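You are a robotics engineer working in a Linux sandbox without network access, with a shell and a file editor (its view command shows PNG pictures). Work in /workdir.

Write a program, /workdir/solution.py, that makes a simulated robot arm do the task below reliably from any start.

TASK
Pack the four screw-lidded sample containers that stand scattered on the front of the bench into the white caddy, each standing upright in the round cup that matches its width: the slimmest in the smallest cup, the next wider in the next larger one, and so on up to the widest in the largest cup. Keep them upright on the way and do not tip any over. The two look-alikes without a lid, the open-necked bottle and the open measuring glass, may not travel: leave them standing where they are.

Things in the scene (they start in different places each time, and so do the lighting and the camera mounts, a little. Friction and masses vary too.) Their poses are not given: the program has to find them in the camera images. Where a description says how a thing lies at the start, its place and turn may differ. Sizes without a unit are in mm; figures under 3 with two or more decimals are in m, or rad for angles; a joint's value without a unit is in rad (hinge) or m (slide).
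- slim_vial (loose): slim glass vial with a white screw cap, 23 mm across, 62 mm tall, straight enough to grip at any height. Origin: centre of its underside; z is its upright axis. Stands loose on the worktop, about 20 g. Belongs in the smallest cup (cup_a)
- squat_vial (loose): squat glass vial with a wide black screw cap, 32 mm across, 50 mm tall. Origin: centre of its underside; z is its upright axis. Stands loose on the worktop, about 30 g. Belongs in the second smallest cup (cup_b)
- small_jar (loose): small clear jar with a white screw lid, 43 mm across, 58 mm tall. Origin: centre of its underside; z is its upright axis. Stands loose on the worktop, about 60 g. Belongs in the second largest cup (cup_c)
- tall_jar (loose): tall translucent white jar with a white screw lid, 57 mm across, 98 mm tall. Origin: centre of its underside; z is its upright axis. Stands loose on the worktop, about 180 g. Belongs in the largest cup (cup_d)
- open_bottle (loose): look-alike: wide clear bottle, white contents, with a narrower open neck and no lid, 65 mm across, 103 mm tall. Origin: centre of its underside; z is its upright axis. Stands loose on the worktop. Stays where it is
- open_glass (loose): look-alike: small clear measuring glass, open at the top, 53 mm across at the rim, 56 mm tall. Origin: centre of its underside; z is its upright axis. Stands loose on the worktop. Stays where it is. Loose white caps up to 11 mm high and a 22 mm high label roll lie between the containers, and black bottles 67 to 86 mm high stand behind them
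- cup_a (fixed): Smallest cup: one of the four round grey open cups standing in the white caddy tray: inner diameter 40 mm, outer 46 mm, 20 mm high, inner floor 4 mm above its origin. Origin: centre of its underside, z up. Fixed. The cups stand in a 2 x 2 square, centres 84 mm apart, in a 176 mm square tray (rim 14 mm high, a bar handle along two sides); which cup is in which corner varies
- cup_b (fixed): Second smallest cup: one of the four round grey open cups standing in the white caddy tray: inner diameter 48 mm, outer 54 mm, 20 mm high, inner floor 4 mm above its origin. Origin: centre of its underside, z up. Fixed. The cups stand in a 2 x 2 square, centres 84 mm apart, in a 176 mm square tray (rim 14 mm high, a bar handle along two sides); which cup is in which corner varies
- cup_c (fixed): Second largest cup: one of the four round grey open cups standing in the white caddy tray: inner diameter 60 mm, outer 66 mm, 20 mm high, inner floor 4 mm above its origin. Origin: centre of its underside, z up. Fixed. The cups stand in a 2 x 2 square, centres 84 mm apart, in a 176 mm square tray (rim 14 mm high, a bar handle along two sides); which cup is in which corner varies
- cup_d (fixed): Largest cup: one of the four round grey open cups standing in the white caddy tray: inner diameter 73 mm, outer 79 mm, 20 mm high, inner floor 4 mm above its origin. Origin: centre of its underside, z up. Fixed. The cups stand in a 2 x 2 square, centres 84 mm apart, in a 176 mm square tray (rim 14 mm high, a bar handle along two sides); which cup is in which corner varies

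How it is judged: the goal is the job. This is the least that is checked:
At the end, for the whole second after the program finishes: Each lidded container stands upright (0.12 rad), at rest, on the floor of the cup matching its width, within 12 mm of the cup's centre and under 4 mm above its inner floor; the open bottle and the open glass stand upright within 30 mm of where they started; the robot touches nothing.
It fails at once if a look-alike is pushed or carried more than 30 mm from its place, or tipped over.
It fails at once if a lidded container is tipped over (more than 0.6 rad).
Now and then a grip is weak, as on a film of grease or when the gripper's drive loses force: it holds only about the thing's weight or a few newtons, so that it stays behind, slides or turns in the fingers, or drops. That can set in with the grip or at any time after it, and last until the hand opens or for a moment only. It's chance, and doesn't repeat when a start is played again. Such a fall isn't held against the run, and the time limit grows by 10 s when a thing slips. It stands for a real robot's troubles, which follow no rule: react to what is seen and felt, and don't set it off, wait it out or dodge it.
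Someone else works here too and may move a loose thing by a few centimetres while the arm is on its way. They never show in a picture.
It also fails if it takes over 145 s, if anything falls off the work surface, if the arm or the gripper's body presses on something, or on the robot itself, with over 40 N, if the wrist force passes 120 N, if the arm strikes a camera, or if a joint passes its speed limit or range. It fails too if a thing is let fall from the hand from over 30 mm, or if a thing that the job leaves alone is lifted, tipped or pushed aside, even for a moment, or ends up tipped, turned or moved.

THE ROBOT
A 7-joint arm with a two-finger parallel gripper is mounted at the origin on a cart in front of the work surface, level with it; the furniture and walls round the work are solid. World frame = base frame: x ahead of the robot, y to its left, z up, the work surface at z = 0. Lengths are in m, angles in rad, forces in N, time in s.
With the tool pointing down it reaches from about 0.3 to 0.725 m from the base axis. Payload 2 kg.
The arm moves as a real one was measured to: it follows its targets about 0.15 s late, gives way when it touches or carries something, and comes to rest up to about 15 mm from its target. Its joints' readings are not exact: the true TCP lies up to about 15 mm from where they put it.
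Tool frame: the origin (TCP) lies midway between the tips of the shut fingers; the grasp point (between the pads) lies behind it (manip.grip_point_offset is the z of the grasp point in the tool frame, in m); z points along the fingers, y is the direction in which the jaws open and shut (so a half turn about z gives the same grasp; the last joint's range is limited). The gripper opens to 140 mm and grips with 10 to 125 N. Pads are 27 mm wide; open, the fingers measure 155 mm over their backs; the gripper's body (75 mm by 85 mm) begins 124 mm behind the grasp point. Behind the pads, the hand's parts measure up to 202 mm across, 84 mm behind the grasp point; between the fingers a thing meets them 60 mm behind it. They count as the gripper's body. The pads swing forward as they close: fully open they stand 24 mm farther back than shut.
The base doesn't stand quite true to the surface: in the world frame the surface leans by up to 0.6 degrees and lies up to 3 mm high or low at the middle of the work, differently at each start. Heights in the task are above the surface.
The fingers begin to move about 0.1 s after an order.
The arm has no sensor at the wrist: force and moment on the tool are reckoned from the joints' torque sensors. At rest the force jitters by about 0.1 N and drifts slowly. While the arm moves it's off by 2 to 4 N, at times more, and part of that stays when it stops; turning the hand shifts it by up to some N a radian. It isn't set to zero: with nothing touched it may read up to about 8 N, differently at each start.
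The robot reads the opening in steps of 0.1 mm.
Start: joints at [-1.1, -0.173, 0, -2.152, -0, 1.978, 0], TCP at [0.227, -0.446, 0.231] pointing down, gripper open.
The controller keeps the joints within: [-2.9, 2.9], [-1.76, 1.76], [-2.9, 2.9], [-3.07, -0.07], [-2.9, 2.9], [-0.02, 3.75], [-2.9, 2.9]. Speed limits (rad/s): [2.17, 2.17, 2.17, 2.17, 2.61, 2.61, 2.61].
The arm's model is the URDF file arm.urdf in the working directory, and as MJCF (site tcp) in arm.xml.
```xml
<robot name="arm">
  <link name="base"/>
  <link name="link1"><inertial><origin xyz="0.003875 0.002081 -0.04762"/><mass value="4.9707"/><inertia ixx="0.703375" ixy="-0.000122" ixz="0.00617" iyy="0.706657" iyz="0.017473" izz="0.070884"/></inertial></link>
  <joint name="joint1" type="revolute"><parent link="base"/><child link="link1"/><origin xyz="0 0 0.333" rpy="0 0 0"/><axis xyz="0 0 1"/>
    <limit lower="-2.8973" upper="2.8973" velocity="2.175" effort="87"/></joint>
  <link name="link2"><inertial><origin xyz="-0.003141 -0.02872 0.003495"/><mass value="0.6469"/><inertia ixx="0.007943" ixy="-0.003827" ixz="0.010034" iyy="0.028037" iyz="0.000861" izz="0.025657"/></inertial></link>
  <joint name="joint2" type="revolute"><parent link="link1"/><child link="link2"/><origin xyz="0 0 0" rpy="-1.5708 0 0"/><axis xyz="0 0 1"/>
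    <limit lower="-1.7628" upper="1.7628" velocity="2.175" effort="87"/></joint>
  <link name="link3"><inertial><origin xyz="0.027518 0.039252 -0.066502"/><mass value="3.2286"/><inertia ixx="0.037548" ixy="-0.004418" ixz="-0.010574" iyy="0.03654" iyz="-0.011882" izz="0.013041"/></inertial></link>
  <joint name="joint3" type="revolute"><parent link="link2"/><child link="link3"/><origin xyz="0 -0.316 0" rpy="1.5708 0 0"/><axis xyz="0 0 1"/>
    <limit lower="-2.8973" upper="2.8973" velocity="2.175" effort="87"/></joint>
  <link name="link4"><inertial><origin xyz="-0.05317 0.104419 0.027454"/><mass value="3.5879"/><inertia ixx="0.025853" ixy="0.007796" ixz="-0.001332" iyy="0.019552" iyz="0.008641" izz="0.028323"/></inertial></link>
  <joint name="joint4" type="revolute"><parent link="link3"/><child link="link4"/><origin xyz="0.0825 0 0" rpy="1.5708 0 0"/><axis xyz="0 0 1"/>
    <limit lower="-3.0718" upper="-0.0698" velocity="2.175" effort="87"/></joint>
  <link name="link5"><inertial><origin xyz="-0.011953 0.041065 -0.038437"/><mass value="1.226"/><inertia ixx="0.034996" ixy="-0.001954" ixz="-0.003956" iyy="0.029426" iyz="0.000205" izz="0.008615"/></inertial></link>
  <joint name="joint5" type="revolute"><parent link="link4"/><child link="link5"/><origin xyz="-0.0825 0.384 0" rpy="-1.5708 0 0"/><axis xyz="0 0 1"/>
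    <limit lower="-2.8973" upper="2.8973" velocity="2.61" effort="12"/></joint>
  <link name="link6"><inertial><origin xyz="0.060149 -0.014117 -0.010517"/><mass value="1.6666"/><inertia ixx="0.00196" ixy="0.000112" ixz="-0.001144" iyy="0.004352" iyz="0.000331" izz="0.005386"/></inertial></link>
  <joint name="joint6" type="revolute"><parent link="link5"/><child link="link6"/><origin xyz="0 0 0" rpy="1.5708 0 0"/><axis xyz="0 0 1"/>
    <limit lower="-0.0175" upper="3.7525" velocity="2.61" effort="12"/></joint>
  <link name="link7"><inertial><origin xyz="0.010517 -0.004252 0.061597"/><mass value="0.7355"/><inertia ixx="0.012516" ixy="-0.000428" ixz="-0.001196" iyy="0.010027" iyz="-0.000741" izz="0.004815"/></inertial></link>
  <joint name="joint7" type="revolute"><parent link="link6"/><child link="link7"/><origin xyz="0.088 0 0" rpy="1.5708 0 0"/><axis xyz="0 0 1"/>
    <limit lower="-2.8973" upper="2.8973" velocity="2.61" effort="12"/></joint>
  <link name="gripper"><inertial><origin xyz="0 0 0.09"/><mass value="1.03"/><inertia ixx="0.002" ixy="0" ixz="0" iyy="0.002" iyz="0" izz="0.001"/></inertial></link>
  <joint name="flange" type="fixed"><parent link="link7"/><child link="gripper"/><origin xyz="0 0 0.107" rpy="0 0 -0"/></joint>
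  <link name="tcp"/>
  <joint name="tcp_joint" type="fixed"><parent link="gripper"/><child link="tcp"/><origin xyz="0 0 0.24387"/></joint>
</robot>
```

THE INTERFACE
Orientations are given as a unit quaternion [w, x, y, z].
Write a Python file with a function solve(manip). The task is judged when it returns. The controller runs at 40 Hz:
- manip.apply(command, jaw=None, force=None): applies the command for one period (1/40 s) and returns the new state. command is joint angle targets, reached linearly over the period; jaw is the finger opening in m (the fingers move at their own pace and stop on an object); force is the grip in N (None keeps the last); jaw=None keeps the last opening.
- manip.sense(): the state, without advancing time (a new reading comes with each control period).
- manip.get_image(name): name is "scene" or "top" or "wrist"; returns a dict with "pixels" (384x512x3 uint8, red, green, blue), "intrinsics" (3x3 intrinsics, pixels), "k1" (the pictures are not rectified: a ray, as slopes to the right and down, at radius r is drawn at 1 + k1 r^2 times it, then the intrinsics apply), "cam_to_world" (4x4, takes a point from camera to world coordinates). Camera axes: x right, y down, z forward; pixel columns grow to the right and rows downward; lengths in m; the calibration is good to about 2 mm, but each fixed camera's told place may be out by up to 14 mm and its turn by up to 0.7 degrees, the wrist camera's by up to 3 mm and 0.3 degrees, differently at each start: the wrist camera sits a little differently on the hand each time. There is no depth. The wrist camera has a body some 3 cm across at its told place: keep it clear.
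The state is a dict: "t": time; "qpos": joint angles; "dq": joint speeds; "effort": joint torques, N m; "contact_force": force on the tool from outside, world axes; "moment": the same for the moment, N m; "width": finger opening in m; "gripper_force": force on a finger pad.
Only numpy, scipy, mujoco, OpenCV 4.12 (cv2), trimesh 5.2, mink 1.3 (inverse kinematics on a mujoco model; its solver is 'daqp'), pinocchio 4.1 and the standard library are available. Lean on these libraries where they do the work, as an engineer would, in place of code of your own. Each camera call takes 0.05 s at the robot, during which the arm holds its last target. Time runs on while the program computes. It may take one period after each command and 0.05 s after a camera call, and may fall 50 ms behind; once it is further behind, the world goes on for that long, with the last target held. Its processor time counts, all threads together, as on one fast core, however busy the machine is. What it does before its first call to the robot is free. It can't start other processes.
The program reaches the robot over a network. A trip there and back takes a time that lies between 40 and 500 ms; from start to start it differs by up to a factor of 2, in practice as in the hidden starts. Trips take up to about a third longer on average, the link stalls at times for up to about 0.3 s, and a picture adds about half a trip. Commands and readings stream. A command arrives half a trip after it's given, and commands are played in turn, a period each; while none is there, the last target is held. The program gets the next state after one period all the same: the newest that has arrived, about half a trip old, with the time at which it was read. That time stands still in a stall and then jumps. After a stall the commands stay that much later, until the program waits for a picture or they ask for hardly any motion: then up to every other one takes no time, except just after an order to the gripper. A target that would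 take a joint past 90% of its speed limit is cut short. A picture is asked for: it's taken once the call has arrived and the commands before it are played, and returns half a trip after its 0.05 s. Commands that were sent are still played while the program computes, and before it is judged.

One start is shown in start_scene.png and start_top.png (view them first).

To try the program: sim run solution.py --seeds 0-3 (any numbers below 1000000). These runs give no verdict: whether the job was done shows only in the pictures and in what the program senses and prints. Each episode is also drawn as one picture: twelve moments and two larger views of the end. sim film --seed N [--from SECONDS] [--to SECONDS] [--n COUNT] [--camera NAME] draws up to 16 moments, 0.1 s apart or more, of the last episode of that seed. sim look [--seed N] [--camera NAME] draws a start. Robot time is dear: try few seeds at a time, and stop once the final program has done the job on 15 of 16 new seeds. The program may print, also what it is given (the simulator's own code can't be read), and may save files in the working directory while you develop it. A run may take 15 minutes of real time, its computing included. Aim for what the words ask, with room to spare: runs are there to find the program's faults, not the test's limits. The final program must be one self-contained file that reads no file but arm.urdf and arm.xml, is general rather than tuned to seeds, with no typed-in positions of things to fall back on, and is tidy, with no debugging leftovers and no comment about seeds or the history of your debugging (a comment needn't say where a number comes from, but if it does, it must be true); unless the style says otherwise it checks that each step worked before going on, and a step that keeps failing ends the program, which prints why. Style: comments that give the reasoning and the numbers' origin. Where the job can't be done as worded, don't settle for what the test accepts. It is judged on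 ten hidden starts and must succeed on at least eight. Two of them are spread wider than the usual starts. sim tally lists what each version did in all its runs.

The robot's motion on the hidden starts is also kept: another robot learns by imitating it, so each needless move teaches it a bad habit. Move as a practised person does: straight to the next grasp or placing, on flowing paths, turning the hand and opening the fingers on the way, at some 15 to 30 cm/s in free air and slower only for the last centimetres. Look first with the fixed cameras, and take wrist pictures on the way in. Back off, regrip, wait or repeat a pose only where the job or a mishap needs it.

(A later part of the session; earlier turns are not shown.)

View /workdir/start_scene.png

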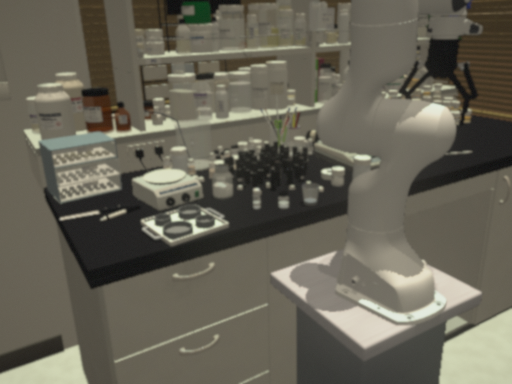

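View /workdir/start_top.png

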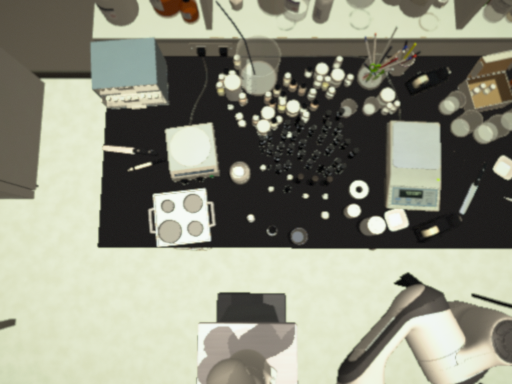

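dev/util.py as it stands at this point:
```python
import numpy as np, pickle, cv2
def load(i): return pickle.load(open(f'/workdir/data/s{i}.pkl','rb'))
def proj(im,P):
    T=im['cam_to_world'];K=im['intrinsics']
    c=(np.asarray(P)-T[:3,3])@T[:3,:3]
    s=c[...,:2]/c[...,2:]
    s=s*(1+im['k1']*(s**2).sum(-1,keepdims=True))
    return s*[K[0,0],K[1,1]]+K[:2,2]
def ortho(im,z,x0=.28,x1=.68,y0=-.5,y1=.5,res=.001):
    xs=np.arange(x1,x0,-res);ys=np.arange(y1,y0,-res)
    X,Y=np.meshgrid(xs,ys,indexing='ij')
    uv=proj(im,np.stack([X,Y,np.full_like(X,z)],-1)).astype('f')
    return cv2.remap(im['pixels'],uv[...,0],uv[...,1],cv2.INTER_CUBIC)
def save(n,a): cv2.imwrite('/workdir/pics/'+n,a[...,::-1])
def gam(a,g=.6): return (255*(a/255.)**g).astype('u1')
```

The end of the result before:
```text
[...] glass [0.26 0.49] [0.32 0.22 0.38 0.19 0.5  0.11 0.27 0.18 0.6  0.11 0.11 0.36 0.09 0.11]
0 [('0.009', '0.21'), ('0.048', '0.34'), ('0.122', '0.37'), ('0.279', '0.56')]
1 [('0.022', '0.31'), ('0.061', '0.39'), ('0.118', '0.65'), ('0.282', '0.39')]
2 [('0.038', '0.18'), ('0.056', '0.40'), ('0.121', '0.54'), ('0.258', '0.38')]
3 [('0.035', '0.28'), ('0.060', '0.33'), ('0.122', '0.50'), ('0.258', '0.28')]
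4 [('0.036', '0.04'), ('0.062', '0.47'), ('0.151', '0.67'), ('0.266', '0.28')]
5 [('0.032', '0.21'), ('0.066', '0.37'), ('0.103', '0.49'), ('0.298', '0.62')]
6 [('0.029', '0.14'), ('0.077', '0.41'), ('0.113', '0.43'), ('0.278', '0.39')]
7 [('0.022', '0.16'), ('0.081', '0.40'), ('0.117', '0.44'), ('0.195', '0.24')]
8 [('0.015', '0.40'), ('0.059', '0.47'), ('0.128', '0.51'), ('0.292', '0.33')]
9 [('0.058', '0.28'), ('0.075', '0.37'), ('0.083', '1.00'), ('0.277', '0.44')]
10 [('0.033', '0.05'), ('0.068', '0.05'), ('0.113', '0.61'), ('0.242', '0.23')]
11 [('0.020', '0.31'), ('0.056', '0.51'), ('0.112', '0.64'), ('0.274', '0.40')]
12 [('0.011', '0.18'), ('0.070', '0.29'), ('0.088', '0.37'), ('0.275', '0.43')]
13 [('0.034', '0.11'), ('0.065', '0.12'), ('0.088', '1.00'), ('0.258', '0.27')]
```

```bash
cd /workdir; cat > solution.py <<'EOF'
"""Pack the four lidded sample containers into the caddy's matching cups.

One picture from the top camera tells which thing is which and maps the clutter. That is only
good to a couple of centimetres and the cups leave 8 mm all round, so each container gets three
wrist pictures: on the way in, in the closed hand, and above its cup. Container and cup are thus
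measured by the same camera from close by, and the error of its mount cancels.

Units are m, rad, N and s. A "goal" is a hand pose (x, y, z, yaw, tilt): tilt is a turn about the
jaw axis away from pointing straight down.
"""
from dataclasses import dataclass

import cv2
import mink
import mujoco
import numpy as np
from scipy.ndimage import gaussian_filter1d, uniform_filter1d
from scipy.optimize import linear_sum_assignment
from scipy.spatial import ConvexHull
from scipy.spatial.transform import Rotation

cv2.setNumThreads(1)  # the processor time of all threads is charged, so more would gain nothing

MM = 1e-3
DT = 1 / 40
UP = np.array([0, 0, 1.0])


class Mishap(Exception):
    """A step did not work, but another try may."""


class Failure(Exception):
    """The job cannot go on."""


# ------------------------------------------------------------------------------------ geometry

def pose(position, yaw=0.0, tilt=0.0):
    frame = np.eye(4)
    frame[:3, :3] = Rotation.from_euler("ZY", [yaw, tilt]).as_matrix()
    frame[:3, 3] = position
    return frame


def hand_pose(goal):
    return pose(goal[:3], *goal[3:]) @ np.diag([1.0, -1, -1, 1])


def transform(frame, points):
    return points @ frame[:3, :3].T + frame[:3, 3]


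def turned(*rings):
    """Points on a solid of revolution, from (height, radius) pairs in mm."""
    a = np.linspace(0, 2 * np.pi, 40, endpoint=False)
    return MM * np.concatenate(
        [np.c_[r * np.cos(a), r * np.sin(a), np.full(len(a), z)] for z, r in rings])


def apart(a, b):
    return np.linalg.norm(np.asarray(a)[..., :2] - np.asarray(b)[..., :2], axis=-1)


# ---------------------------------------------------------------------------------- the things

@dataclass(eq=False)
class Kind:
    name: str
    radius: float
    height: float
    layers: list             # convex parts as (points, shade), painted in order; 0 black, 1 white
    cup_radius: float = 0.0  # outer radius of its cup; 0 for a thing that stays
    grip_height: float = 0.0


# Radii, heights and cups are the task's. The profiles were fitted to wrist pictures, the shades
# to top pictures. Grips are as deep as leaves the fingertips some 10 mm above a cup's rim, which
# is 16 mm above its floor; the tall jar is held just above its middle.
SLIM = Kind("slim vial", 11.5 * MM, 62 * MM,
            [(turned((0, 11), (44, 11.2)), 0.6), (turned((3, 10), (20, 10)), 0.8),
             (turned((50, 9.2), (60, 9.2)), 0.95)], 23 * MM, 27 * MM)
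SQUAT = Kind("squat vial", 16 * MM, 50 * MM,
             [(turned((0, 13.5), (2, 15.3), (34, 15.3)), 0.7), (turned((3, 14), (14, 14)), 1.0),
              (turned((37, 13.1), (50, 13.1)), 0.0)], 27 * MM, 25 * MM)
SMALL = Kind("small jar", 21.5 * MM, 58 * MM,
             [(turned((0, 20.8), (3, 21.2), (45, 21.2)), 0.45), (turned((54.5, 21.2)), 1.0)],
             33 * MM, 27 * MM)
TALL = Kind("tall jar", 28.5 * MM, 98 * MM,
            [(turned((0, 27.8), (3, 28.7), (80, 28.7)), 0.4), (turned((95, 27.7)), 1.0)],
            39.5 * MM, 55 * MM)
BOTTLE = Kind("open bottle", 32.5 * MM, 103 * MM,
              [(turned((0, 31), (3, 32.5), (65, 32.5), (103, 20)), 0.4),
               (turned((35, 29)), 0.8), (turned((45, 16)), 0.9)])
GLASS = Kind("open glass", 26.5 * MM, 56 * MM,
             [(turned((0, 18), (56, 26.5)), 0.25), (turned((4, 17)), 0.5)])
ROLL = Kind("label roll", 33 * MM, 22 * MM,
            [(turned((0, 32), (22, 32)), 0.5), (turned((22, 32)), 1.0), (turned((22, 11)), 0.1)])
LOOSE_CAP = [(turned((0, 11), (9, 11)), 0.95)]  # the largest, which from above looks like SLIM
LIDDED = [SLIM, SQUAT, SMALL, TALL]

# The caddy, in a frame at the middle of its underside; heights as fitted to wrist pictures.
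CORNERS = 42 * MM * np.array([[1, 1, 0], [-1, 1, 0], [-1, -1, 0], [1, -1, 0]])
TRAY = np.concatenate([CORNERS * 88 / 42 + z * MM * UP for z in (0, 12)])
CUP_RIM = 20.5 * MM
CUP_FLOOR = CUP_RIM - 16 * MM


def cup_points(corner, radius):
    return turned((5, radius / MM), (CUP_RIM / MM, radius / MM)) + corner


def pad_retreat(opening):
    """How far the pads stand behind the TCP: they swing on an arc, 24 mm back when fully open."""
    return 24 * MM * (opening / 0.14) ** 2


def finger_parts(opening):
    """Pads, inner and outer links as convex point sets in the tool frame, matched to pictures."""
    half, back = opening / 2 / MM, pad_retreat(opening) / MM
    slabs = [(13.5, [(half, back), (half + 7.5, back), (half + 7.5, back + 70), (half, back + 70)]),
             (17, [(half, back + 70), (half + 22, back + 70), (22, 185), (6, 185)]),
             (12, [(half + 10, back + 70), (half + 33, back + 72), (66, 170), (45, 170)])]
    return [MM * np.array([[x, side * y, -z] for x in (-depth, depth) for y, z in outline])
            for depth, outline in slabs for side in (-1, 1)]


# -------------------------------------------------------------------------------------- vision

def sample(image, pixels):
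    pixels = pixels.astype(np.float32)
    return cv2.remap(image, pixels[..., 0], pixels[..., 1], cv2.INTER_LINEAR)


def paint(image, pixels, value):
    corners = cv2.convexHull(np.round(pixels * 16).astype(np.int32))
    cv2.fillConvexPoly(image, corners, float(value), shift=4)


def disc(radius):
    return cv2.getStructuringElement(cv2.MORPH_ELLIPSE, (2 * radius + 1,) * 2)


def crop(image, corner, size):
    """A window of the image, zero where it reaches over the border."""
    shift = np.array([[1.0, 0, -corner[0]], [0, 1, -corner[1]]])
    return cv2.warpAffine(image, shift, (int(size[0]), int(size[1])), flags=cv2.INTER_NEAREST)


class View:
    """A picture with its camera.

    `tone` runs from 0 on the black bench to 1 on white. In close-ups the arm's shadow falls
    across everything, so there all that is clearly lighter than the bench counts as white.
    """

    def __init__(self, shot, camera, close_up):
        self.lens, self.k1, self.camera = shot["intrinsics"], shot["k1"], camera
        self.eye, self.close_up = camera[:3, 3], close_up
        self.gray = cv2.cvtColor(shot["pixels"].astype(np.float32), cv2.COLOR_RGB2GRAY)
        # Glare lifts the bench's level unevenly, so take the local one: an opening 10 cm wide
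        # removes every container. Nothing above grey level 80 is bench.
        coarse = cv2.resize(self.gray, None, fx=1 / 8, fy=1 / 8, interpolation=cv2.INTER_AREA)
        n = int(0.1 * self.lens[0, 0] / self.eye[2] / 8) | 1
        bench = np.minimum(cv2.morphologyEx(coarse, cv2.MORPH_OPEN, np.ones((n, n))), 80)
        bench = cv2.resize(bench, self.gray.shape[::-1])
        if close_up:
            self.tone = np.clip((self.gray - bench - 20) / 35, 0, 1)
        else:
            white = np.percentile(self.gray[::4, ::4], 99)
            self.tone = np.clip((self.gray - bench) / (white - bench), 0, 1).astype(np.float32)
        self.visible = np.ones_like(self.gray)

    def project(self, points):
        local = (points - self.eye) @ self.camera[:3, :3]
        slope = local[..., :2] / local[..., 2:]
        # Far outside the picture the distortion formula would fold back, hence the cap.
        stretch = 1 + self.k1 * np.minimum((slope ** 2).sum(-1, keepdims=True), 2)
        return slope * stretch * self.lens[[0, 1], [0, 1]] + self.lens[:2, 2]

    def lift(self, pixels, height):
        """Where the rays through the pixels meet the level plane at this height."""
        slope = cv2.undistortPoints(np.asarray(pixels, float).reshape(-1, 1, 2), self.lens,
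                                    np.array([self.k1, 0, 0, 0]))[:, 0]
        ray = np.c_[slope, np.ones(len(slope))] @ self.camera[:3, :3].T
        return self.eye + ray * ((height - self.eye[2]) / ray[:, 2])[:, None]

    def scale(self, point):
        """Pixels per metre at this point."""
        return self.lens[0, 0] / ((point - self.eye) @ self.camera[:3, 2])

    def shows(self, point):
        return sample(self.visible, self.project(point)[None, None])[0, 0] > 0.5

    def hide(self, solids, margin=5):
        """Leave out what these convex solids cover; the margin takes up the mount's error."""
        covered = np.zeros(self.gray.shape, np.uint8)
        for points in solids:
            paint(covered, self.project(points), 1)
        self.visible[cv2.dilate(covered, disc(margin)) > 0] = 0


def draw(view, layers, frame):
    """How a thing would look: (picture, mask with a rim of bench, pixel of their corner)."""
    fine = 1 if view.close_up else 4  # from afar things span few pixels: draw finer, then shrink
    rim = max(2, int(4 * MM * view.scale(frame[:3, 3])))
    outlines = [view.project(transform(frame, points)) for points, _ in layers]
    corner = np.floor(np.concatenate(outlines).min(0) - rim).astype(int)
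    size = np.ceil(np.concatenate(outlines).max(0) + rim).astype(int) - corner + 1
    picture, body = np.zeros((2, *size[::-1] * fine), np.float32)
    for pixels, (_, shade) in zip(outlines, layers):
        pixels = (pixels - corner + 0.5) * fine - 0.5
        paint(picture, pixels, shade > 0 if view.close_up else shade)
        paint(body, pixels, 1)
    picture, body = (cv2.resize(a, tuple(size), interpolation=cv2.INTER_AREA)
                     for a in (picture, body))
    mask = cv2.dilate((body > 0.5).astype(np.float32), disc(rim))
    return cv2.GaussianBlur(picture, (0, 0), 0.8), mask, corner


def match(view, layers, frame, reach):
    """Slide a thing's drawing up to `reach` about `frame`; the (misfit, frame) minima, best first.

    The misfit is the squared difference as a share of the drawing's own: 1 on the bare bench.
    """
    drawing, mask, corner = draw(view, layers, frame)
    step = 2 if view.close_up else 1  # close-ups have pixels to spare; the edge fit uses them all
    span = step * int(np.ceil(reach * view.scale(frame[:3, 3]) / step))
    size = np.array(drawing.shape[::-1]) + 2 * span
    tone, visible = (crop(a, corner - span, size)[::step, ::step]
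                     for a in (view.tone, view.visible))
    drawing, mask = drawing[::step, ::step], mask[::step, ::step]

    def slide(image, pattern):
        return cv2.matchTemplate(image, pattern, cv2.TM_CCORR)

    shown = slide(visible, mask * drawing ** 2)
    error = slide(visible * tone ** 2, mask) - 2 * slide(visible * tone, mask * drawing) + shown
    enough = shown > 0.35 * (mask * drawing ** 2).sum()
    misfit = np.where(enough, error / np.maximum(shown, 1e-6), 9).astype(np.float32)
    rows, columns = np.nonzero((misfit <= cv2.erode(misfit, np.ones((5, 5)))) & (misfit < 0.8))
    found = []
    for i in np.argsort(misfit[rows, columns])[:3]:
        pixel = view.project(frame[:3, 3]) + step * np.array([columns[i], rows[i]]) - span
        moved = frame.copy()
        moved[:3, 3] = view.lift(pixel, frame[2, 3])[0]
        found.append((float(misfit[rows[i], columns[i]]), moved))
    return found


def search(view, layers, frames, reach, count, allowed=lambda position: True):
    """The best distinct matches about several frames, each drawn anew for its own perspective."""
    rough = sorted((m for frame in frames for m in match(view, layers, frame, reach)),
                   key=lambda m: m[0])
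    found = []
    for _, frame in rough:
        if allowed(frame[:3, 3]) and all(apart(frame[:3, 3], f[:3, 3]) > 15 * MM for _, f in found):
            found += match(view, layers, frame, 6 * MM)[:1]
        if len(found) == count:
            break
    return sorted(found, key=lambda m: m[0])


def silhouette(view, points, frame):
    """Even samples of a convex solid's outline: body points, pixels and outward normals."""
    pixels = view.project(transform(frame, points))
    loop = cv2.convexHull(pixels.astype(np.float32), returnPoints=False)[:, 0]
    loop = np.r_[loop, loop[0]]
    along = np.r_[0, np.cumsum(np.linalg.norm(np.diff(pixels[loop], axis=0), axis=1))]
    at = np.linspace(0, along[-1], int(np.clip(along[-1] / 4, 40, 120)), endpoint=False)
    both = np.stack([np.interp(at, along, c) for c in np.c_[points, pixels][loop].T], 1)
    tangent = np.roll(both[:, 3:], -1, 0) - np.roll(both[:, 3:], 1, 0)
    normal = tangent[:, ::-1] * [1, -1] / np.linalg.norm(tangent, axis=1, keepdims=True)
    return both[:, :3], both[:, 3:], normal


def container_edges(view, kind, frame):
    """Body points on a container's outline, with normals that point from light to dark."""
    light = np.concatenate([points for points, shade in kind.layers if shade > 0])
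    points, pixels, normals = silhouette(view, light, frame)
    if kind.layers[-1][1] > 0:
        return points, normals
    # A black cap is lost against the bench. It shows only as a bite out of the light body.
    cap_points, cap_pixels, cap_normals = silhouette(view, kind.layers[-1][0], frame)
    bare = ((pixels[:, None] - cap_pixels) * cap_normals).sum(-1).max(1) > 2
    bite = ((cap_pixels[:, None] - pixels) * normals).sum(-1).max(1) < -2
    return np.r_[points[bare], cap_points[bite]], np.r_[normals[bare], -cap_normals[bite]]


def caddy_edges(view, cups, frame):
    """The same for the caddy: the tray is lighter than the bench, the cups darker than the tray."""
    points, _, normals = silhouette(view, TRAY, frame)
    for kind, corner in cups.items():
        more, _, outward = silhouette(view, cup_points(corner, kind.cup_radius), frame)
        points, normals = np.r_[points, more], np.r_[normals, -outward]
    return points, normals


def find_steps(view, pixels, normals, reach):
    """Along each normal, the offset of the nearest strong light-to-dark step, and whether found."""
    at = np.arange(-reach - 3, reach + 3.01, 0.5)
    profile = sample(view.gray, pixels[:, None] + normals[:, None] * at[:, None])
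    # Ratios are the same in shadow as in light; the 20 keeps the noise on black out of them.
    level = np.log(profile + 20)
    drop, centres = (level[:, :-4] - level[:, 4:])[:, 4:-4], at[6:-6]
    best = np.argmax(drop * (1 - 0.3 * (centres / reach) ** 2), 1)
    offset, slope = centres[best], np.maximum(-np.diff(profile), 0) + 1e-6
    for _ in range(2):  # the centroid of the slope does not shift with the exposure
        weight = slope * np.clip(2 - abs(at[:-1] + 0.25 - offset[:, None]), 0, 1)
        offset = weight @ (at[:-1] + 0.25) / weight.sum(1)
    return offset, drop[np.arange(len(best)), best] > 0.18


def fit(view, edges, frame, spread, reaches=(6, 3, 2)):
    """Pull a thing's outline onto the picture's edges by robust Gauss-Newton steps.

    `spread` says how far `frame` may be out in x, y, z and about the three axes. Returns the
    fitted frame and the share of the visible outline that lies on an edge.
    """
    frame, moved, stiffness = frame.copy(), np.zeros(6), 1 / (np.array(spread) + 1e-6) ** 2
    for reach in reaches:
        points, normals = edges(frame)
        world = transform(frame, points)
        pixels = view.project(world)
        shown = sample(view.visible, pixels[None])[0] > 0.99
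        if shown.sum() < max(12, 0.12 * len(shown)):
            return frame, 0.0
        world, pixels, normals = world[shown], pixels[shown], normals[shown]
        offset, found = find_steps(view, pixels, normals, reach)
        shift = np.stack([((view.project(world + 1e-4 * axis) - pixels) * normals).sum(1) / 1e-4
                          for axis in np.eye(3)], 1)
        jacobian = np.c_[shift, np.cross(world - frame[:3, 3], shift)]
        step = np.zeros(6)
        for softness in (reach, reach / 2, reach / 4, reach / 4):
            # Errors of the model's shape are shared along the outline, so all samples together
            # count for a mean error of 0.2 px however many there are.
            weight = found / (1 + ((offset - jacobian @ step) / softness) ** 2)
            weight /= 0.2 ** 2 * len(weight)
            step = np.linalg.solve(jacobian.T * weight @ jacobian + np.diag(stiffness),
                                   jacobian.T * weight @ offset - stiffness * moved)
        frame[:3, 3] += step[:3]
        frame[:3, :3] = Rotation.from_rotvec(step[3:]).as_matrix() @ frame[:3, :3]
        moved += step
    return frame, float(np.mean(found & (abs(offset - jacobian @ step) < 1.5)))


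# ---------------------------------------------------------------------------- the scene's model

REACH = 0.77       # the task's 0.725 m plus the top camera's error
BENCH_PLAY = 4 * MM  # the bench is up to 3 mm high or low, and leans


@dataclass(eq=False)
class Thing:
    kind: Kind
    frame: np.ndarray
    rivals: list           # the next best places for it in the top picture
    measured: bool = False  # seen by the wrist camera, so known in the arm's own coordinates
    packed: bool = False

    @property
    def position(self):
        return self.frame[:3, 3]


class Scene:
    """What stands where: first read from the top picture, then kept up by the wrist pictures."""

    def __init__(self, top):
        self.find_caddy(top)
        self.find_bench(top)
        self.find_things(top)
        self.find_clutter(top)
        self.caddy_measured = False
        self.top_errors = [np.zeros(3)]

    def find_caddy(self, top):
        layers = [(TRAY, 1.0)] + [(cup_points(corner, 30 * MM), 0.55) for corner in CORNERS]
        # The tray is square, so a quarter turn covers all; the cups are told apart afterwards.
        turns = [pose([0.5, 0, 0], yaw) for yaw in np.radians(np.arange(-45, 45, 7.5))]
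        found = search(top, layers, turns, 0.55, 1)
        if not found or found[0][0] > 0.3:
            raise Failure("the caddy is not in the top picture")
        turns = [found[0][1] @ pose([0, 0, 0], yaw) for yaw in np.radians(np.arange(-5, 5.1))]
        self.caddy = search(top, layers, turns, 12 * MM, 1)[0][1]
        contrast = np.zeros((4, 4))
        for i, kind in enumerate(LIDDED):
            for j, corner in enumerate(CORNERS):
                _, pixels, out = silhouette(top, cup_points(corner, kind.cup_radius), self.caddy)
                outside, inside = sample(top.gray, np.stack([pixels + out, pixels - out]))
                contrast[i, j] = np.log(outside / inside).mean()
        self.cups = dict(zip(LIDDED, CORNERS[linear_sum_assignment(-contrast)[1]]))

    def find_bench(self, top):
        """The worktop is the convex hull of the largest black region."""
        black = cv2.morphologyEx((top.gray < 95).astype(np.uint8), cv2.MORPH_OPEN, disc(2))
        rows, columns = np.mgrid[:black.shape[0]:4, :black.shape[1]:4]
        ground = top.lift(np.c_[columns.ravel(), rows.ravel()], 0)
        near = (apart(ground, [0, 0]) < REACH + 0.1).reshape(rows.shape).astype(np.uint8)
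        black *= cv2.resize(near, black.shape[::-1], interpolation=cv2.INTER_NEAREST)
        _, labels, stats, _ = cv2.connectedComponentsWithStats(black)
        rows, columns = np.nonzero(labels == 1 + np.argmax(stats[1:, cv2.CC_STAT_AREA]))
        self.bench_pixels = cv2.convexHull(np.c_[columns, rows].astype(np.int32))[:, 0]
        self.bench = top.lift(self.bench_pixels, 0)[:, :2].astype(np.float32)

    def inside_bench(self, position):
        """Distance from the worktop's edge, negative beyond it."""
        return cv2.pointPolygonTest(self.bench, (float(position[0]), float(position[1])), True)

    def find_things(self, top):
        def possible(position):
            return (self.inside_bench(position) > 0 and apart(position, [0, 0]) < REACH
                    and abs(transform(np.linalg.inv(self.caddy), position)[:2]).max() > 88 * MM)

        # Perspective changes little within a 16 cm tile, so one drawing serves for each.
        tiles = [pose([x, y, 0]) for x in np.arange(0.32, REACH + 0.08, 0.16)
                 for y in np.arange(-0.64, 0.65, 0.16)
                 if np.hypot(x, y) < REACH + 0.11 and self.inside_bench([x, y]) > -0.11]
        kinds = LIDDED + [BOTTLE, GLASS, ROLL]
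        found = {kind: search(top, kind.layers, tiles, 82 * MM, 4, possible) for kind in kinds}
        # The slim vial must also fit better than a loose cap lying in the same place would.
        found[SLIM] = sorted(((misfit + max(0, misfit - min(
            [m for m, _ in search(top, LOOSE_CAP, [frame], 15 * MM, 1)] + [1])), frame)
            for misfit, frame in found[SLIM]), key=lambda m: m[0])
        # Each place holds one thing, which settles the tall jar against the bottle.
        places = []
        for kind in kinds:
            for _, frame in found[kind]:
                if all(apart(frame[:3, 3], place) > 25 * MM for place in places):
                    places.append(frame[:3, 3])
        options = [[min((m for m in found[kind] if apart(m[1][:3, 3], place) <= 25 * MM),
                        key=lambda m: m[0], default=(9, None)) for place in places]
                   for kind in kinds]
        _, choice = linear_sum_assignment([[misfit for misfit, _ in row] for row in options])
        self.things = []
        for kind, row, chosen in zip(kinds, options, choice):
            misfit, frame = row[chosen]
            rivals = sorted((m for j, m in enumerate(row) if j not in choice and m[0] < 0.5),
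                            key=lambda m: m[0])
            if misfit < (0.8 if kind in LIDDED else 0.2):
                self.things.append(Thing(kind, frame, [frame for _, frame in rivals]))
            elif kind in LIDDED:
                raise Failure(f"the {kind.name} is not in the top picture")

    def find_clutter(self, top):
        """All else that is not bare bench, as obstacle discs (x, y, radius, top)."""
        known, area = np.zeros((2, *top.gray.shape), np.uint8)
        for thing in self.things:
            points = np.concatenate([p for p, _ in thing.kind.layers])
            paint(known, top.project(transform(thing.frame, points)), 1)
        for stretch in ([1.25, 1, 1], [1, 1.25, 1]):  # the handles may be on either pair of sides
            paint(known, top.project(transform(self.caddy, TRAY * stretch)), 1)
        known = cv2.dilate(known, disc(3))
        paint(area, self.bench_pixels, 1)
        area = cv2.erode(area, disc(3))

        gray = cv2.GaussianBlur(top.gray, (0, 0), 0.7)
        bare = cv2.erode((top.tone < 0.06).astype(np.float32), disc(1))
        level = (cv2.blur(gray * bare, (25, 25)) + 1e-3) / (cv2.blur(bare, (25, 25)) + 1e-4)
        # The black bottles show as glints and as spots darker than the bench. Dark patches that
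        # touch a known thing are its shadow, and light ones of a cap's size lie low.
        _, labels = cv2.connectedComponents((gray < level - 5).astype(np.uint8))
        dark = (labels > 0) & ~np.isin(labels, labels[known > 0])
        _, labels, stats, _ = cv2.connectedComponentsWithStats((top.tone > 0.55).astype(np.uint8))
        across = stats[:, 2:4].max(1) / top.scale(self.caddy[:3, 3])
        caps = cv2.dilate(np.isin(labels, np.flatnonzero(across < 28 * MM)).astype(np.uint8), disc(3))
        solid = (dark | (top.tone > 0.1)) & (area > 0) & (known == 0) & (caps == 0)

        rows, columns = np.nonzero(solid)
        cells = np.unique(np.round(top.lift(np.c_[columns, rows], 0.03)[:, :2] / 0.012), axis=0)
        cells = 0.012 * cells[apart(0.012 * cells, [0, 0]) < REACH + 0.06]
        # Heights cannot be seen from above. The black bottles' 86 mm is taken for all, rounded up.
        self.clutter = np.c_[cells, np.tile([5 * MM, 95 * MM], (len(cells), 1))]

    def thing(self, kind):
        return next(thing for thing in self.things if thing.kind is kind)

    def cup(self, kind):
        """The middle of the floor of this container's cup."""
        return transform(self.caddy, self.cups[kind] + CUP_FLOOR * UP)

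    def register(self, error):
        """Move all that only the top camera has seen by the median of its errors found so far."""
        before = np.median(self.top_errors, axis=0)
        self.top_errors.append(error * [1, 1, 0] + before)
        change = np.median(self.top_errors, axis=0) - before
        for thing in self.things:
            if not thing.measured:
                for frame in [thing.frame] + thing.rivals:
                    frame[:3, 3] += change
        if not self.caddy_measured:
            self.caddy[:3, 3] += change
        self.clutter[:, :2] += change[:2]
        self.bench += change[:2].astype(np.float32)

    def locate(self, view, thing, reach):
        """Find a standing thing in a wrist picture, up to `reach` from where it was. True if seen."""
        def free(position):
            return all(apart(position, other.position) > other.kind.radius
                       for other in self.things if other is not thing)

        start = pose(thing.position * [1, 1, 0])
        steps = (0,) if reach < 0.05 else (-2 / 3 * reach, 0, 2 / 3 * reach)
        tiles = [pose([x, y, 0]) @ start for x in steps for y in steps]
        best, best_score = None, -np.inf
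        for misfit, frame in search(view, thing.kind.layers, tiles, 1.1 * reach / len(steps), 2, free):
            frame, support = fit(view, lambda f: container_edges(view, thing.kind, f), frame,
                                 [0.01, 0.01, BENCH_PLAY, 0, 0, 0])
            # Of two equally good finds, the one nearer the expected place wins.
            score = support - misfit - 3 * apart(frame[:3, 3], thing.position)
            if support > 0.6 and misfit < 0.5 and score > best_score:
                best, best_score = frame, score
        if best is None:
            return False
        error, first = best[:3, 3] - thing.position, not thing.measured
        thing.frame, thing.measured = best, True
        if first:
            self.register(error)
        return True

    def locate_caddy(self, view):
        """Refit the caddy to a wrist picture. True if it fits."""
        def edges(frame):
            return caddy_edges(view, self.cups, frame)

        spread = [0.02, 0.02, BENCH_PLAY, 0, 0, 0.03]
        starts = [self.caddy]
        if not self.caddy_measured:
            starts += [frame for _, frame in match(view, [(TRAY, 1.0)], self.caddy, 35 * MM)[:1]]
        frame, support = max((fit(view, edges, start, spread, (16, 8, 4, 2)) for start in starts),
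                             key=lambda result: result[1])
        if support < 0.5:
            return False
        error, first = frame[:3, 3] - self.caddy[:3, 3], not self.caddy_measured
        self.caddy, self.caddy_measured = frame, True
        if first:
            self.register(error)
        return True

    def obstacles(self, without=None, wary=False):
        """Discs (x, y, radius, top). When wary, each is grown by how far off it may stand."""
        discs = []
        for thing in self.things:
            if thing is not without:
                doubt = 0.0 if thing.measured else 10 * MM
                if thing.kind in LIDDED and not thing.packed:
                    doubt += 20 * MM  # someone may have moved it
                discs.append([*thing.position[:2], thing.kind.radius + wary * doubt,
                              thing.position[2] + thing.kind.height])
        # The tray's rim and handles are lower than the cups; one disc covers them all.
        discs.append([*self.caddy[:2, 3], 0.125, self.caddy[2, 3] + 14 * MM])
        discs += [[*self.cup(kind)[:2], kind.cup_radius, self.caddy[2, 3] + CUP_RIM]
                  for kind in LIDDED]
        return np.r_[discs, self.clutter]


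# ------------------------------------------------------------------------------------ planning

ANGLE_SCALE = np.array([1, 1, 1, 0.17, 0.3])  # m of path that a rad of yaw or tilt counts for
CRUISE = 0.28
ACCELERATION = 0.8
SIDE_ROOM = 25 * MM  # kept round things in free air; rounding the corners uses up to 9 mm of it
HEAD_ROOM = 22 * MM


def hand_gaps(goals, opening, discs, load=None):
    """Level distance from the upright hand's tiers to the discs, and each tier's height over the TCP.

    Tiers are boxes round the pads, the knuckles and the body, from the task's dimensions, and a
    cylinder round the load, which is (radius, how far it hangs below the TCP).
    """
    half = opening / 2
    tiers = [(13.5 * MM, half + 7.5 * MM, 0, 0),
             (19 * MM, max(half + 33 * MM, 66 * MM), 0, 68 * MM),
             (43 * MM, 66 * MM, 0, 140 * MM)]
    if load:
        tiers.append((0, 0, load[0], -load[1]))
    depth, width, radius, rise = np.array(tiers).T[:, :, None]
    dx, dy = (discs[:, i] - goals[:, i, None, None] for i in (0, 1))
    cos, sin = np.cos(goals[:, 3, None, None]), np.sin(goals[:, 3, None, None])
    gaps = np.hypot(np.maximum(abs(cos * dx + sin * dy) - depth, 0),
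                    np.maximum(abs(cos * dy - sin * dx) - width, 0)) - radius - discs[:, 2]
    return gaps, rise


def choose_yaw(position, opening, discs, present_yaw):
    """The yaw that leaves the fingers room at `position` for the least turning, and that room."""
    # Up to 1.9 rad from the arm's plane covers every jaw direction, well inside joint 7's range.
    ahead = np.arctan2(position[1], position[0])
    yaws = ahead + np.linspace(-1.9, 1.9, 77)
    discs = discs[apart(discs, position) < 0.17]
    gaps, rise = hand_gaps(np.c_[np.tile(position, (len(yaws), 1)), yaws], opening, discs)
    room = np.where(discs[:, 3] > position[2] + rise - 3 * MM, gaps, 1).min((1, 2), initial=1)
    # Room beyond 25 mm is worth nothing; below that, 5 mm are worth a turn of one radian.
    best = np.argmax(np.minimum(room, 25 * MM) / (5 * MM) - abs(yaws - present_yaw)
                     - 0.4 * abs(yaws - ahead))
    return yaws[best], room[best]


def route(start, end, opening, discs, first_rise=0.0, load=None, allowed=lambda position: True):
    """Waypoints from `start` to `end`, or to the lowest safe height above `end`.

    The hand rises straight up by at least `first_rise`, then runs like a string pulled taut over
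    the obstacles. It swerves to one side where that is shorter than climbing.
    """
    u = np.linspace(0, 1, 31)[:, None]
    chord = end - start
    length = np.hypot(*chord[:2])
    discs = discs[apart(discs, (start + end) / 2) < length / 2 + 0.2]
    options = []
    for swerve in (0, -0.08, 0.08, -0.16, 0.16):  # as a share of the distance
        goals = start + u * chord
        goals[:, :2] += 4 * u * (1 - u) * swerve * np.array([-chord[1], chord[0]])
        goals[:, 3:] = start[3:] + chord[3:] * u * u * (3 - 2 * u)
        if swerve and not all(allowed(goal) for goal in goals[5:-5:5]):
            continue
        gaps, rise = hand_gaps(goals, opening, discs, load)
        floor = np.where(gaps < SIDE_ROOM, discs[:, 3] - rise, 0).max((1, 2)) + HEAD_ROOM
        floor[[0, -1]] = np.maximum(floor[[0, -1]], [start[2] + first_rise, end[2]])
        hull = ConvexHull(np.r_[np.c_[u, floor], [[0, -1], [1, -1]]]).vertices
        hull = np.sort(hull[hull < len(u)])
        goals[:, 2] = np.interp(u[:, 0], u[hull, 0], floor[hull])
        goals = np.r_[[start], goals]
        cost = np.linalg.norm(np.diff(goals[:, :3], axis=0), axis=1).sum() + goals[-1, 2]
        options.append((cost + 0.1 * abs(swerve) * length, goals))
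    return min(options, key=lambda option: option[0])[1]


def timed(waypoints, rounding, speed=CRUISE, final_speed=CRUISE):
    """One goal per control period along the waypoints, with the corners rounded off."""
    path = np.array(waypoints) * ANGLE_SCALE
    along = np.r_[0, np.cumsum(np.linalg.norm(np.diff(path, axis=0), axis=1) + 1e-9)]
    at = np.linspace(0, along[-1], int(along[-1] / MM) + 5)
    path = np.stack([np.interp(at, along, column) for column in path.T], 1)
    # Mirroring the path through its ends keeps those in place under the smoothing.
    sigma = min(rounding / at[1], len(at) / 4)
    pad = int(4 * sigma) + 1
    path = np.pad(path, ((pad, pad), (0, 0)), "reflect", reflect_type="odd")
    path = gaussian_filter1d(path, sigma, axis=0)[pad:-pad]

    along = np.r_[0, np.cumsum(np.linalg.norm(np.diff(path, axis=0), axis=1) + 1e-9)]
    bend = np.linalg.norm(np.gradient(np.gradient(path, along, axis=0), along, axis=0), axis=1)
    limit = np.minimum(np.minimum(speed, final_speed + 4 * (along[-1] - along)) ** 2,
                       1.3 * ACCELERATION / (bend + 1e-6))
    limit[[0, -1]] = 0
    ramp = 2 * ACCELERATION * along  # squared speed may change by at most 2 a per metre
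    limit = np.minimum(np.minimum.accumulate(limit - ramp) + ramp,
                       np.minimum.accumulate((limit + ramp)[::-1])[::-1] - ramp)
    pace = np.sqrt(np.maximum(limit, 0))
    times = np.r_[0, np.cumsum(2 * np.diff(along) / (pace[1:] + pace[:-1]))]
    ticks = np.arange(-DT, times[-1] + 3 * DT, DT)
    goals = np.stack([np.interp(ticks, times, column) for column in path.T], 1)
    return uniform_filter1d(goals, 5, axis=0, mode="nearest") / ANGLE_SCALE  # limits the jerk


# ------------------------------------------------------------------------------------- the arm

class Arm:
    """Follows goals, with the controller's sag, drag and friction fed forward.

    The numbers describe a joint spring plus a spring at the flange. The joint springs are those
    commonly used on this arm; the rest was fitted to a logged motion. Without them the hand
    strays by 5 to 13 mm, with them by 1 to 2 mm.
    """
    JOINT_SPRING = np.diag([40, 30, 50, 25, 35, 25, 10.0])
    FLANGE_SPRING = np.diag([720] * 3 + [14.0] * 3)
    JOINT_DRAG = np.diag([5, 6.9, 6.8, 5.5, 3, 1.7, 0.86])
    FLANGE_DRAG = np.diag([37] * 3 + [2.0] * 3)
    FRICTION = np.array([0.81, 1.03, 0.73, 0.9, 0.85, 0.86, 0.44])
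    SAG = np.array([0, -1.25, 0, 0.8, 0, -0.08, 0])
    # True angle minus reading, from a bundle adjustment of wrist pictures of the bench.
    READING_ERROR = np.array([-13, 5, 6, -6, 25, 4, -26]) * 1e-3

    def __init__(self):
        self.model = mujoco.MjModel.from_xml_path("arm.xml")
        self.plan = mink.Configuration(self.model)
        self.probe = mink.Configuration(self.model)
        self.reach = mink.FrameTask("tcp", "site", 1.0, 1.0, lm_damping=1e-3)
        # The spare freedom keeps joints 3 and 5 near zero, and so the arm in one upright plane.
        self.posture = mink.PostureTask(self.model, cost=[0, 0, 0.02, 0, 0.02, 0, 0])
        self.posture.set_target(np.zeros(7))
        self.opening, self.load = 0.14, 0.0

    def connect(self, manip):
        self.manip, self.state = manip, manip.sense()
        tool = self.tool()
        self.goal = np.r_[tool[:3, 3], np.arctan2(tool[1, 0], tool[0, 0]), 0]
        self.angles = self.state["qpos"] + self.READING_ERROR
        self.plan.update(self.angles)
        self.slack = self.angles - self.solve(self.goal, 10)  # the start is not quite upright
        self.speeds, self.heading = np.zeros(7), np.zeros(7)
        self.trip = 0.0

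    def forward(self, angles):
        self.probe.update(angles)
        return self.probe.get_transform_frame_to_world("tcp", "site").as_matrix()

    def tool(self):
        """The hand's pose by the latest reading."""
        return self.forward(self.state["qpos"] + self.READING_ERROR)

    def solve(self, goal, rounds=2):
        self.reach.set_target(mink.SE3.from_matrix(hand_pose(goal)))
        for _ in range(rounds):
            step = mink.solve_ik(self.plan, [self.reach, self.posture], 1.0, "daqp", damping=1e-6)
            self.plan.integrate_inplace(step, 1.0)
        return self.plan.q

    def step(self, goal):
        self.slack *= 0.93
        angles = self.solve(goal) + self.slack
        speeds = (angles - self.angles) / DT
        # Friction opposes the way a joint last went; it turns over within about 1.5 mrad.
        self.heading = np.clip(self.heading + np.clip(speeds * DT / 7e-4, -0.5, 0.5), -1, 1)
        data, flange, tip, inertia = self.plan.data, np.zeros((6, 7)), np.zeros((3, 7)), np.zeros(7)
        mujoco.mj_forward(self.model, data)
        mujoco.mj_jacBody(self.model, data, flange[:3], flange[3:], self.model.body("gripper").id)
        mujoco.mj_jacSite(self.model, data, tip, None, self.model.site("tcp").id)
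        mujoco.mj_mulM(self.model, data, inertia, (speeds - self.speeds) / DT)
        torque = (inertia + (self.JOINT_DRAG + flange.T @ self.FLANGE_DRAG @ flange) @ speeds
                  + self.FRICTION * self.heading + self.SAG + self.load * tip[2])
        lead = np.linalg.solve(self.JOINT_SPRING + flange.T @ self.FLANGE_SPRING @ flange, torque)
        self.goal, self.angles, self.speeds = np.array(goal), angles, speeds
        self.state = self.manip.apply(angles + lead - self.READING_ERROR, self.opening, GRIP_FORCE)

    def follow(self, goals, alarm=lambda: False):
        """Run through the goals. On an alarm, brake along them and return False."""
        for i, goal in enumerate(goals):
            self.step(goal)
            if alarm():
                for at in i + np.cumsum(np.linspace(0.9, 0, 10)):
                    self.step([np.interp(at, np.arange(len(goals)), column) for column in goals.T])
                return False
        return True

    def hold(self, seconds):
        for _ in range(int(np.ceil(seconds / DT))):
            self.step(self.goal)

    def settle(self):
        """Hold until the readings have caught up with the commands and show the arm at rest."""
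        until = self.state["t"] + self.trip + 0.1
        for _ in range(60):
            self.step(self.goal)
            if self.state["t"] >= until and abs(self.state["dq"]).max() < 0.015:
                break

    def look(self, name):
        before = self.state["t"]
        shot = self.manip.get_image(name)
        self.state = self.manip.sense()
        camera = shot["cam_to_world"]
        if name != "wrist":
            return View(shot, camera, close_up=False)
        # A picture takes one and a half trips and 0.05 s, which tells how slow the link is.
        self.trip = float(np.clip((self.state["t"] - before - 0.05) / 1.5, 0.04, 0.6))
        camera = self.tool() @ np.linalg.inv(self.forward(self.state["qpos"])) @ camera
        view = View(shot, camera, close_up=True)
        view.hand = camera @ np.linalg.inv(self.mount)
        return view


# ------------------------------------------------------------------------------------- the job

GRIP_FORCE = 30.0
FINGER_ROOM = 14 * MM  # between each pad and the container, going in
TRIES = 5


class Job:
    def __init__(self, manip):
        self.arm = Arm()
        self.arm.connect(manip)
        self.scene = Scene(self.arm.look("top"))

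    def run(self):
        tries = dict.fromkeys(LIDDED, 0)
        while thing := self.next_thing():
            try:
                self.approach(thing)
                self.grasp(thing)
                self.carry(thing)
                self.set_down(thing)
            except Mishap as mishap:
                print(f"{thing.kind.name}: {mishap}")
                tries[thing.kind] += 1
                if tries[thing.kind] == TRIES:
                    raise Failure(f"{TRIES} tries at the {thing.kind.name} failed") from mishap
        self.withdraw()

    def grasp_point(self, thing):
        return thing.position + thing.kind.grip_height * UP

    def next_thing(self):
        """The container to pack next, or None.

        Taking the one that lies most on the way saves travel. The tall jar goes last, so that
        nothing has to be lifted over it in the caddy, and one hemmed in by another waits too.
        """
        def cost(thing):
            opening = 2 * (thing.kind.radius + FINGER_ROOM)
            _, room = choose_yaw(self.grasp_point(thing), opening, self.scene.obstacles(thing), 0)
            return (apart(thing.position, self.arm.goal) - apart(thing.position, self.scene.caddy[:3, 3])
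                    + 2 * (thing.kind is TALL) + 3 * (room < 3 * MM))

        left = [t for t in self.scene.things if t.kind in LIDDED and not t.packed]
        return min(left, key=cost, default=None)

    def wrist_view(self):
        view = self.arm.look("wrist")
        view.hide([transform(view.hand, part) for part in finger_parts(self.arm.state["width"])])
        return view

    def move_over(self, thing):
        """Travel to 3 cm above a container, turned and opened for the grasp."""
        arm, scene = self.arm, self.scene
        opening = 2 * (thing.kind.radius + FINGER_ROOM)
        yaw, _ = choose_yaw(self.grasp_point(thing), opening, scene.obstacles(thing), arm.goal[3])
        end = np.r_[thing.position + (thing.kind.height + 30 * MM) * UP, yaw, 0]
        goals = timed(route(arm.goal, end, max(opening, arm.opening), scene.obstacles(wary=True)),
                      22 * MM)
        # The fingers change their opening once they are clear of what they last let go.
        clear = np.argmax(np.r_[apart(goals[:-1], goals[0]) > 15 * MM, True])
        clear = min(clear, max(len(goals) - 14, 0))
        arm.follow(goals[:clear])
        arm.opening = opening
        arm.follow(goals[clear:])

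    def approach(self, thing):
        """Come over the container and find it, and all else in sight, in a wrist picture."""
        for _ in range(3):
            self.move_over(thing)
            view = self.wrist_view()
            if not (self.scene.locate(view, thing, 30 * MM) or self.scene.locate(view, thing, 80 * MM)):
                if thing.rivals and not thing.measured:
                    thing.frame = thing.rivals.pop(0)
                raise Mishap("it is not where it was expected")
            for other in self.scene.things:
                if other is not thing and not other.packed and view.shows(other.position):
                    self.scene.locate(view, other, 45 * MM)
            if apart(thing.position, self.arm.goal) < 50 * MM:
                return
        raise Mishap("it keeps being moved")

    def grasp(self, thing):
        arm, scene, kind = self.arm, self.scene, thing.kind
        point, discs = self.grasp_point(thing), scene.obstacles(thing)
        yaw, _ = choose_yaw(point, arm.opening, discs, arm.goal[3])
        if abs(yaw - arm.goal[3]) < 0.2:
            yaw = arm.goal[3]
        above = np.r_[point[:2], thing.position[2] + kind.height + 15 * MM, yaw, 0]
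        if apart(point, arm.goal) > 12 * MM or yaw != arm.goal[3]:
            waypoints = list(route(arm.goal, above, arm.opening, discs))
        else:
            waypoints = [arm.goal, above]
        start_force = arm.state["contact_force"][2]
        if not arm.follow(timed(waypoints + [np.r_[point, yaw, 0]], 8 * MM, 0.2, 0.05),
                          lambda: arm.state["contact_force"][2] - start_force > 12):
            raise Mishap("the fingers met something on the way down")

        opening, arm.opening = arm.opening, 0.0
        arm.hold(0.3)  # 0.1 s for the fingers to start, the rest to close and build up force
        view = self.wrist_view()
        for _ in range(20):
            if arm.state["gripper_force"] > 0.7 * GRIP_FORCE:
                break
            arm.hold(DT)
        self.grip_width = arm.state["width"]
        frame, support = fit(view, lambda f: container_edges(view, kind, f), thing.frame,
                             [0.01, 0.01, 2 * MM, 0, 0, 0], (12, 6, 3, 2))
        if support > 0.5:
            thing.frame = frame
        self.in_hand = np.linalg.inv(view.hand) @ thing.frame
        # The soft pads sink in by up to 5 mm.
        fits = -9 * MM < self.grip_width - 2 * kind.radius < 2 * MM
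        if not fits or arm.state["gripper_force"] < 0.7 * GRIP_FORCE:
            complaint = (f"poor grip: {self.grip_width / MM:.0f} mm wide, "
                         f"{arm.state['gripper_force']:.0f} N")
            arm.opening = opening
            arm.hold(0.3)
            raise Mishap(complaint)

    def grip_lost(self):
        return self.arm.state["width"] < self.grip_width - 7 * MM

    def goal_for(self, base, yaw):
        """The goal that brings the underside of the container in the hand to `base`."""
        offset = transform(hand_pose([0, 0, 0, yaw, 0]), self.in_hand[:3, 3])
        return np.r_[base - offset, yaw, 0]

    def carry(self, thing):
        arm, scene, kind = self.arm, self.scene, thing.kind
        hang = self.in_hand[2, 3]
        cup = scene.cup(kind)
        yaw, _ = choose_yaw(cup + hang * UP, 2 * kind.radius + 20 * MM, scene.obstacles(thing),
                            arm.goal[3])
        # Straight up until the fingertips would be clear of the lid: should the container stay
        # behind, it is not dragged over.
        waypoints = route(arm.goal, self.goal_for(cup + 35 * MM * UP, yaw), self.grip_width,
                          scene.obstacles(thing, wary=True), kind.height - hang + 22 * MM,
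                          (kind.radius, hang), lambda p: scene.inside_bench(p) > 30 * MM)
        if not arm.follow(timed(waypoints, 22 * MM), self.grip_lost):
            self.recover(thing)

    def recover(self, thing):
        raise Failure("lost it")

    def set_down(self, thing):
        arm, scene, kind = self.arm, self.scene, thing.kind
        view = self.wrist_view()
        if self.grip_lost():
            self.recover(thing)
        standing = [(view.hand @ self.in_hand, kind)]
        standing += [(t.frame, t.kind) for t in scene.things if t.packed]
        view.hide([transform(frame, turned((0, k.radius / MM), (k.height / MM, k.radius / MM)))
                   for frame, k in standing])
        if not scene.locate_caddy(view):
            raise Failure("the caddy does not show in the wrist picture")
        cup, yaw = scene.cup(kind), arm.goal[3]
        start_force = arm.state["contact_force"][2]
        arm.follow(timed([arm.goal, self.goal_for(cup + 26 * MM * UP, yaw),
                          self.goal_for(cup - 4 * MM * UP, yaw)], 5 * MM, 0.15, 0.03),
                   lambda: arm.state["contact_force"][2] - start_force > 12)
        for _ in range(3):
            arm.settle()
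            if arm.tool()[2, 3] - arm.goal[2] > 1 * MM:
                break
            arm.follow(timed([arm.goal, arm.goal - [0, 0, 4 * MM, 0, 0]], MM, 0.03))
        thing.frame = arm.tool() @ self.in_hand
        if thing.position[2] - cup[2] > 10 * MM:
            raise Failure("on the rim")
        thing.packed = True
        arm.opening = 2 * kind.radius + 20 * MM
        arm.follow(timed([arm.goal, np.r_[arm.goal[:2], arm.tool()[2, 3], yaw, 0]], MM, 0.03))
        arm.hold(0.05)

    def withdraw(self):
        arm = self.arm
        top = max(t.position[2] + t.kind.height for t in self.scene.things if t.packed)
        arm.follow(timed([arm.goal, np.r_[arm.goal[:2], top + 40 * MM, arm.goal[3:]]], MM))
        self.wrist_view()


def solve(manip):
    try:
        Job(manip).run()
        print("all four containers are packed")
    except Failure as failure:
        print(f"stopped: {failure}")
EOF
python - <<'EOF'
s=open('solution.py').read()
s=s.replace("""        view.hand = camera @ np.linalg.inv(self.mount)
""","""        view.hand = self.tool()
""")
open('solution.py','w').write(s)
EOF
cat > dev/t4.py <<'EOF'
import sys;sys.path.insert(0,'/workdir')
from util import *
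import solution as S, time
ims=[]
for i in range(14):
    sh=load(i)['top'];t=time.process_time();v=S.View(sh,sh['cam_to_world'],False);sc=S.Scene(v);dt=time.process_time()-t
    print(i,round(dt,2),len(sc.clutter),[(t.kind.name,*np.round(t.position[:2]*1e3).astype(int).tolist()) for t in sc.things])
    a=gam(ortho(sh,0.0,x0=.36,x1=.80,y0=-.62,y1=.48,res=.00125),.6).copy();px=lambda p:(int((.48-p[1])/.00125),int((.8-p[0])/.00125))
    for d in sc.obstacles(): cv2.circle(a,px(d),int(d[2]/.00125),(255,0,0))
    for t in sc.things: cv2.putText(a,t.kind.name[:7],px(t.position),0,.5,(0,255,0))
    cv2.polylines(a,[np.array([px(p) for p in sc.bench])],True,(0,0,255));ims.append(a)
ims+= [ims[0]*0]*2
for k in range(2):
    save(f'w{k}.png',np.vstack([np.hstack(ims[k*8+j*2:k*8+j*2+2]) for j in range(4)]))
EOF
cd dev; python t4.py
```

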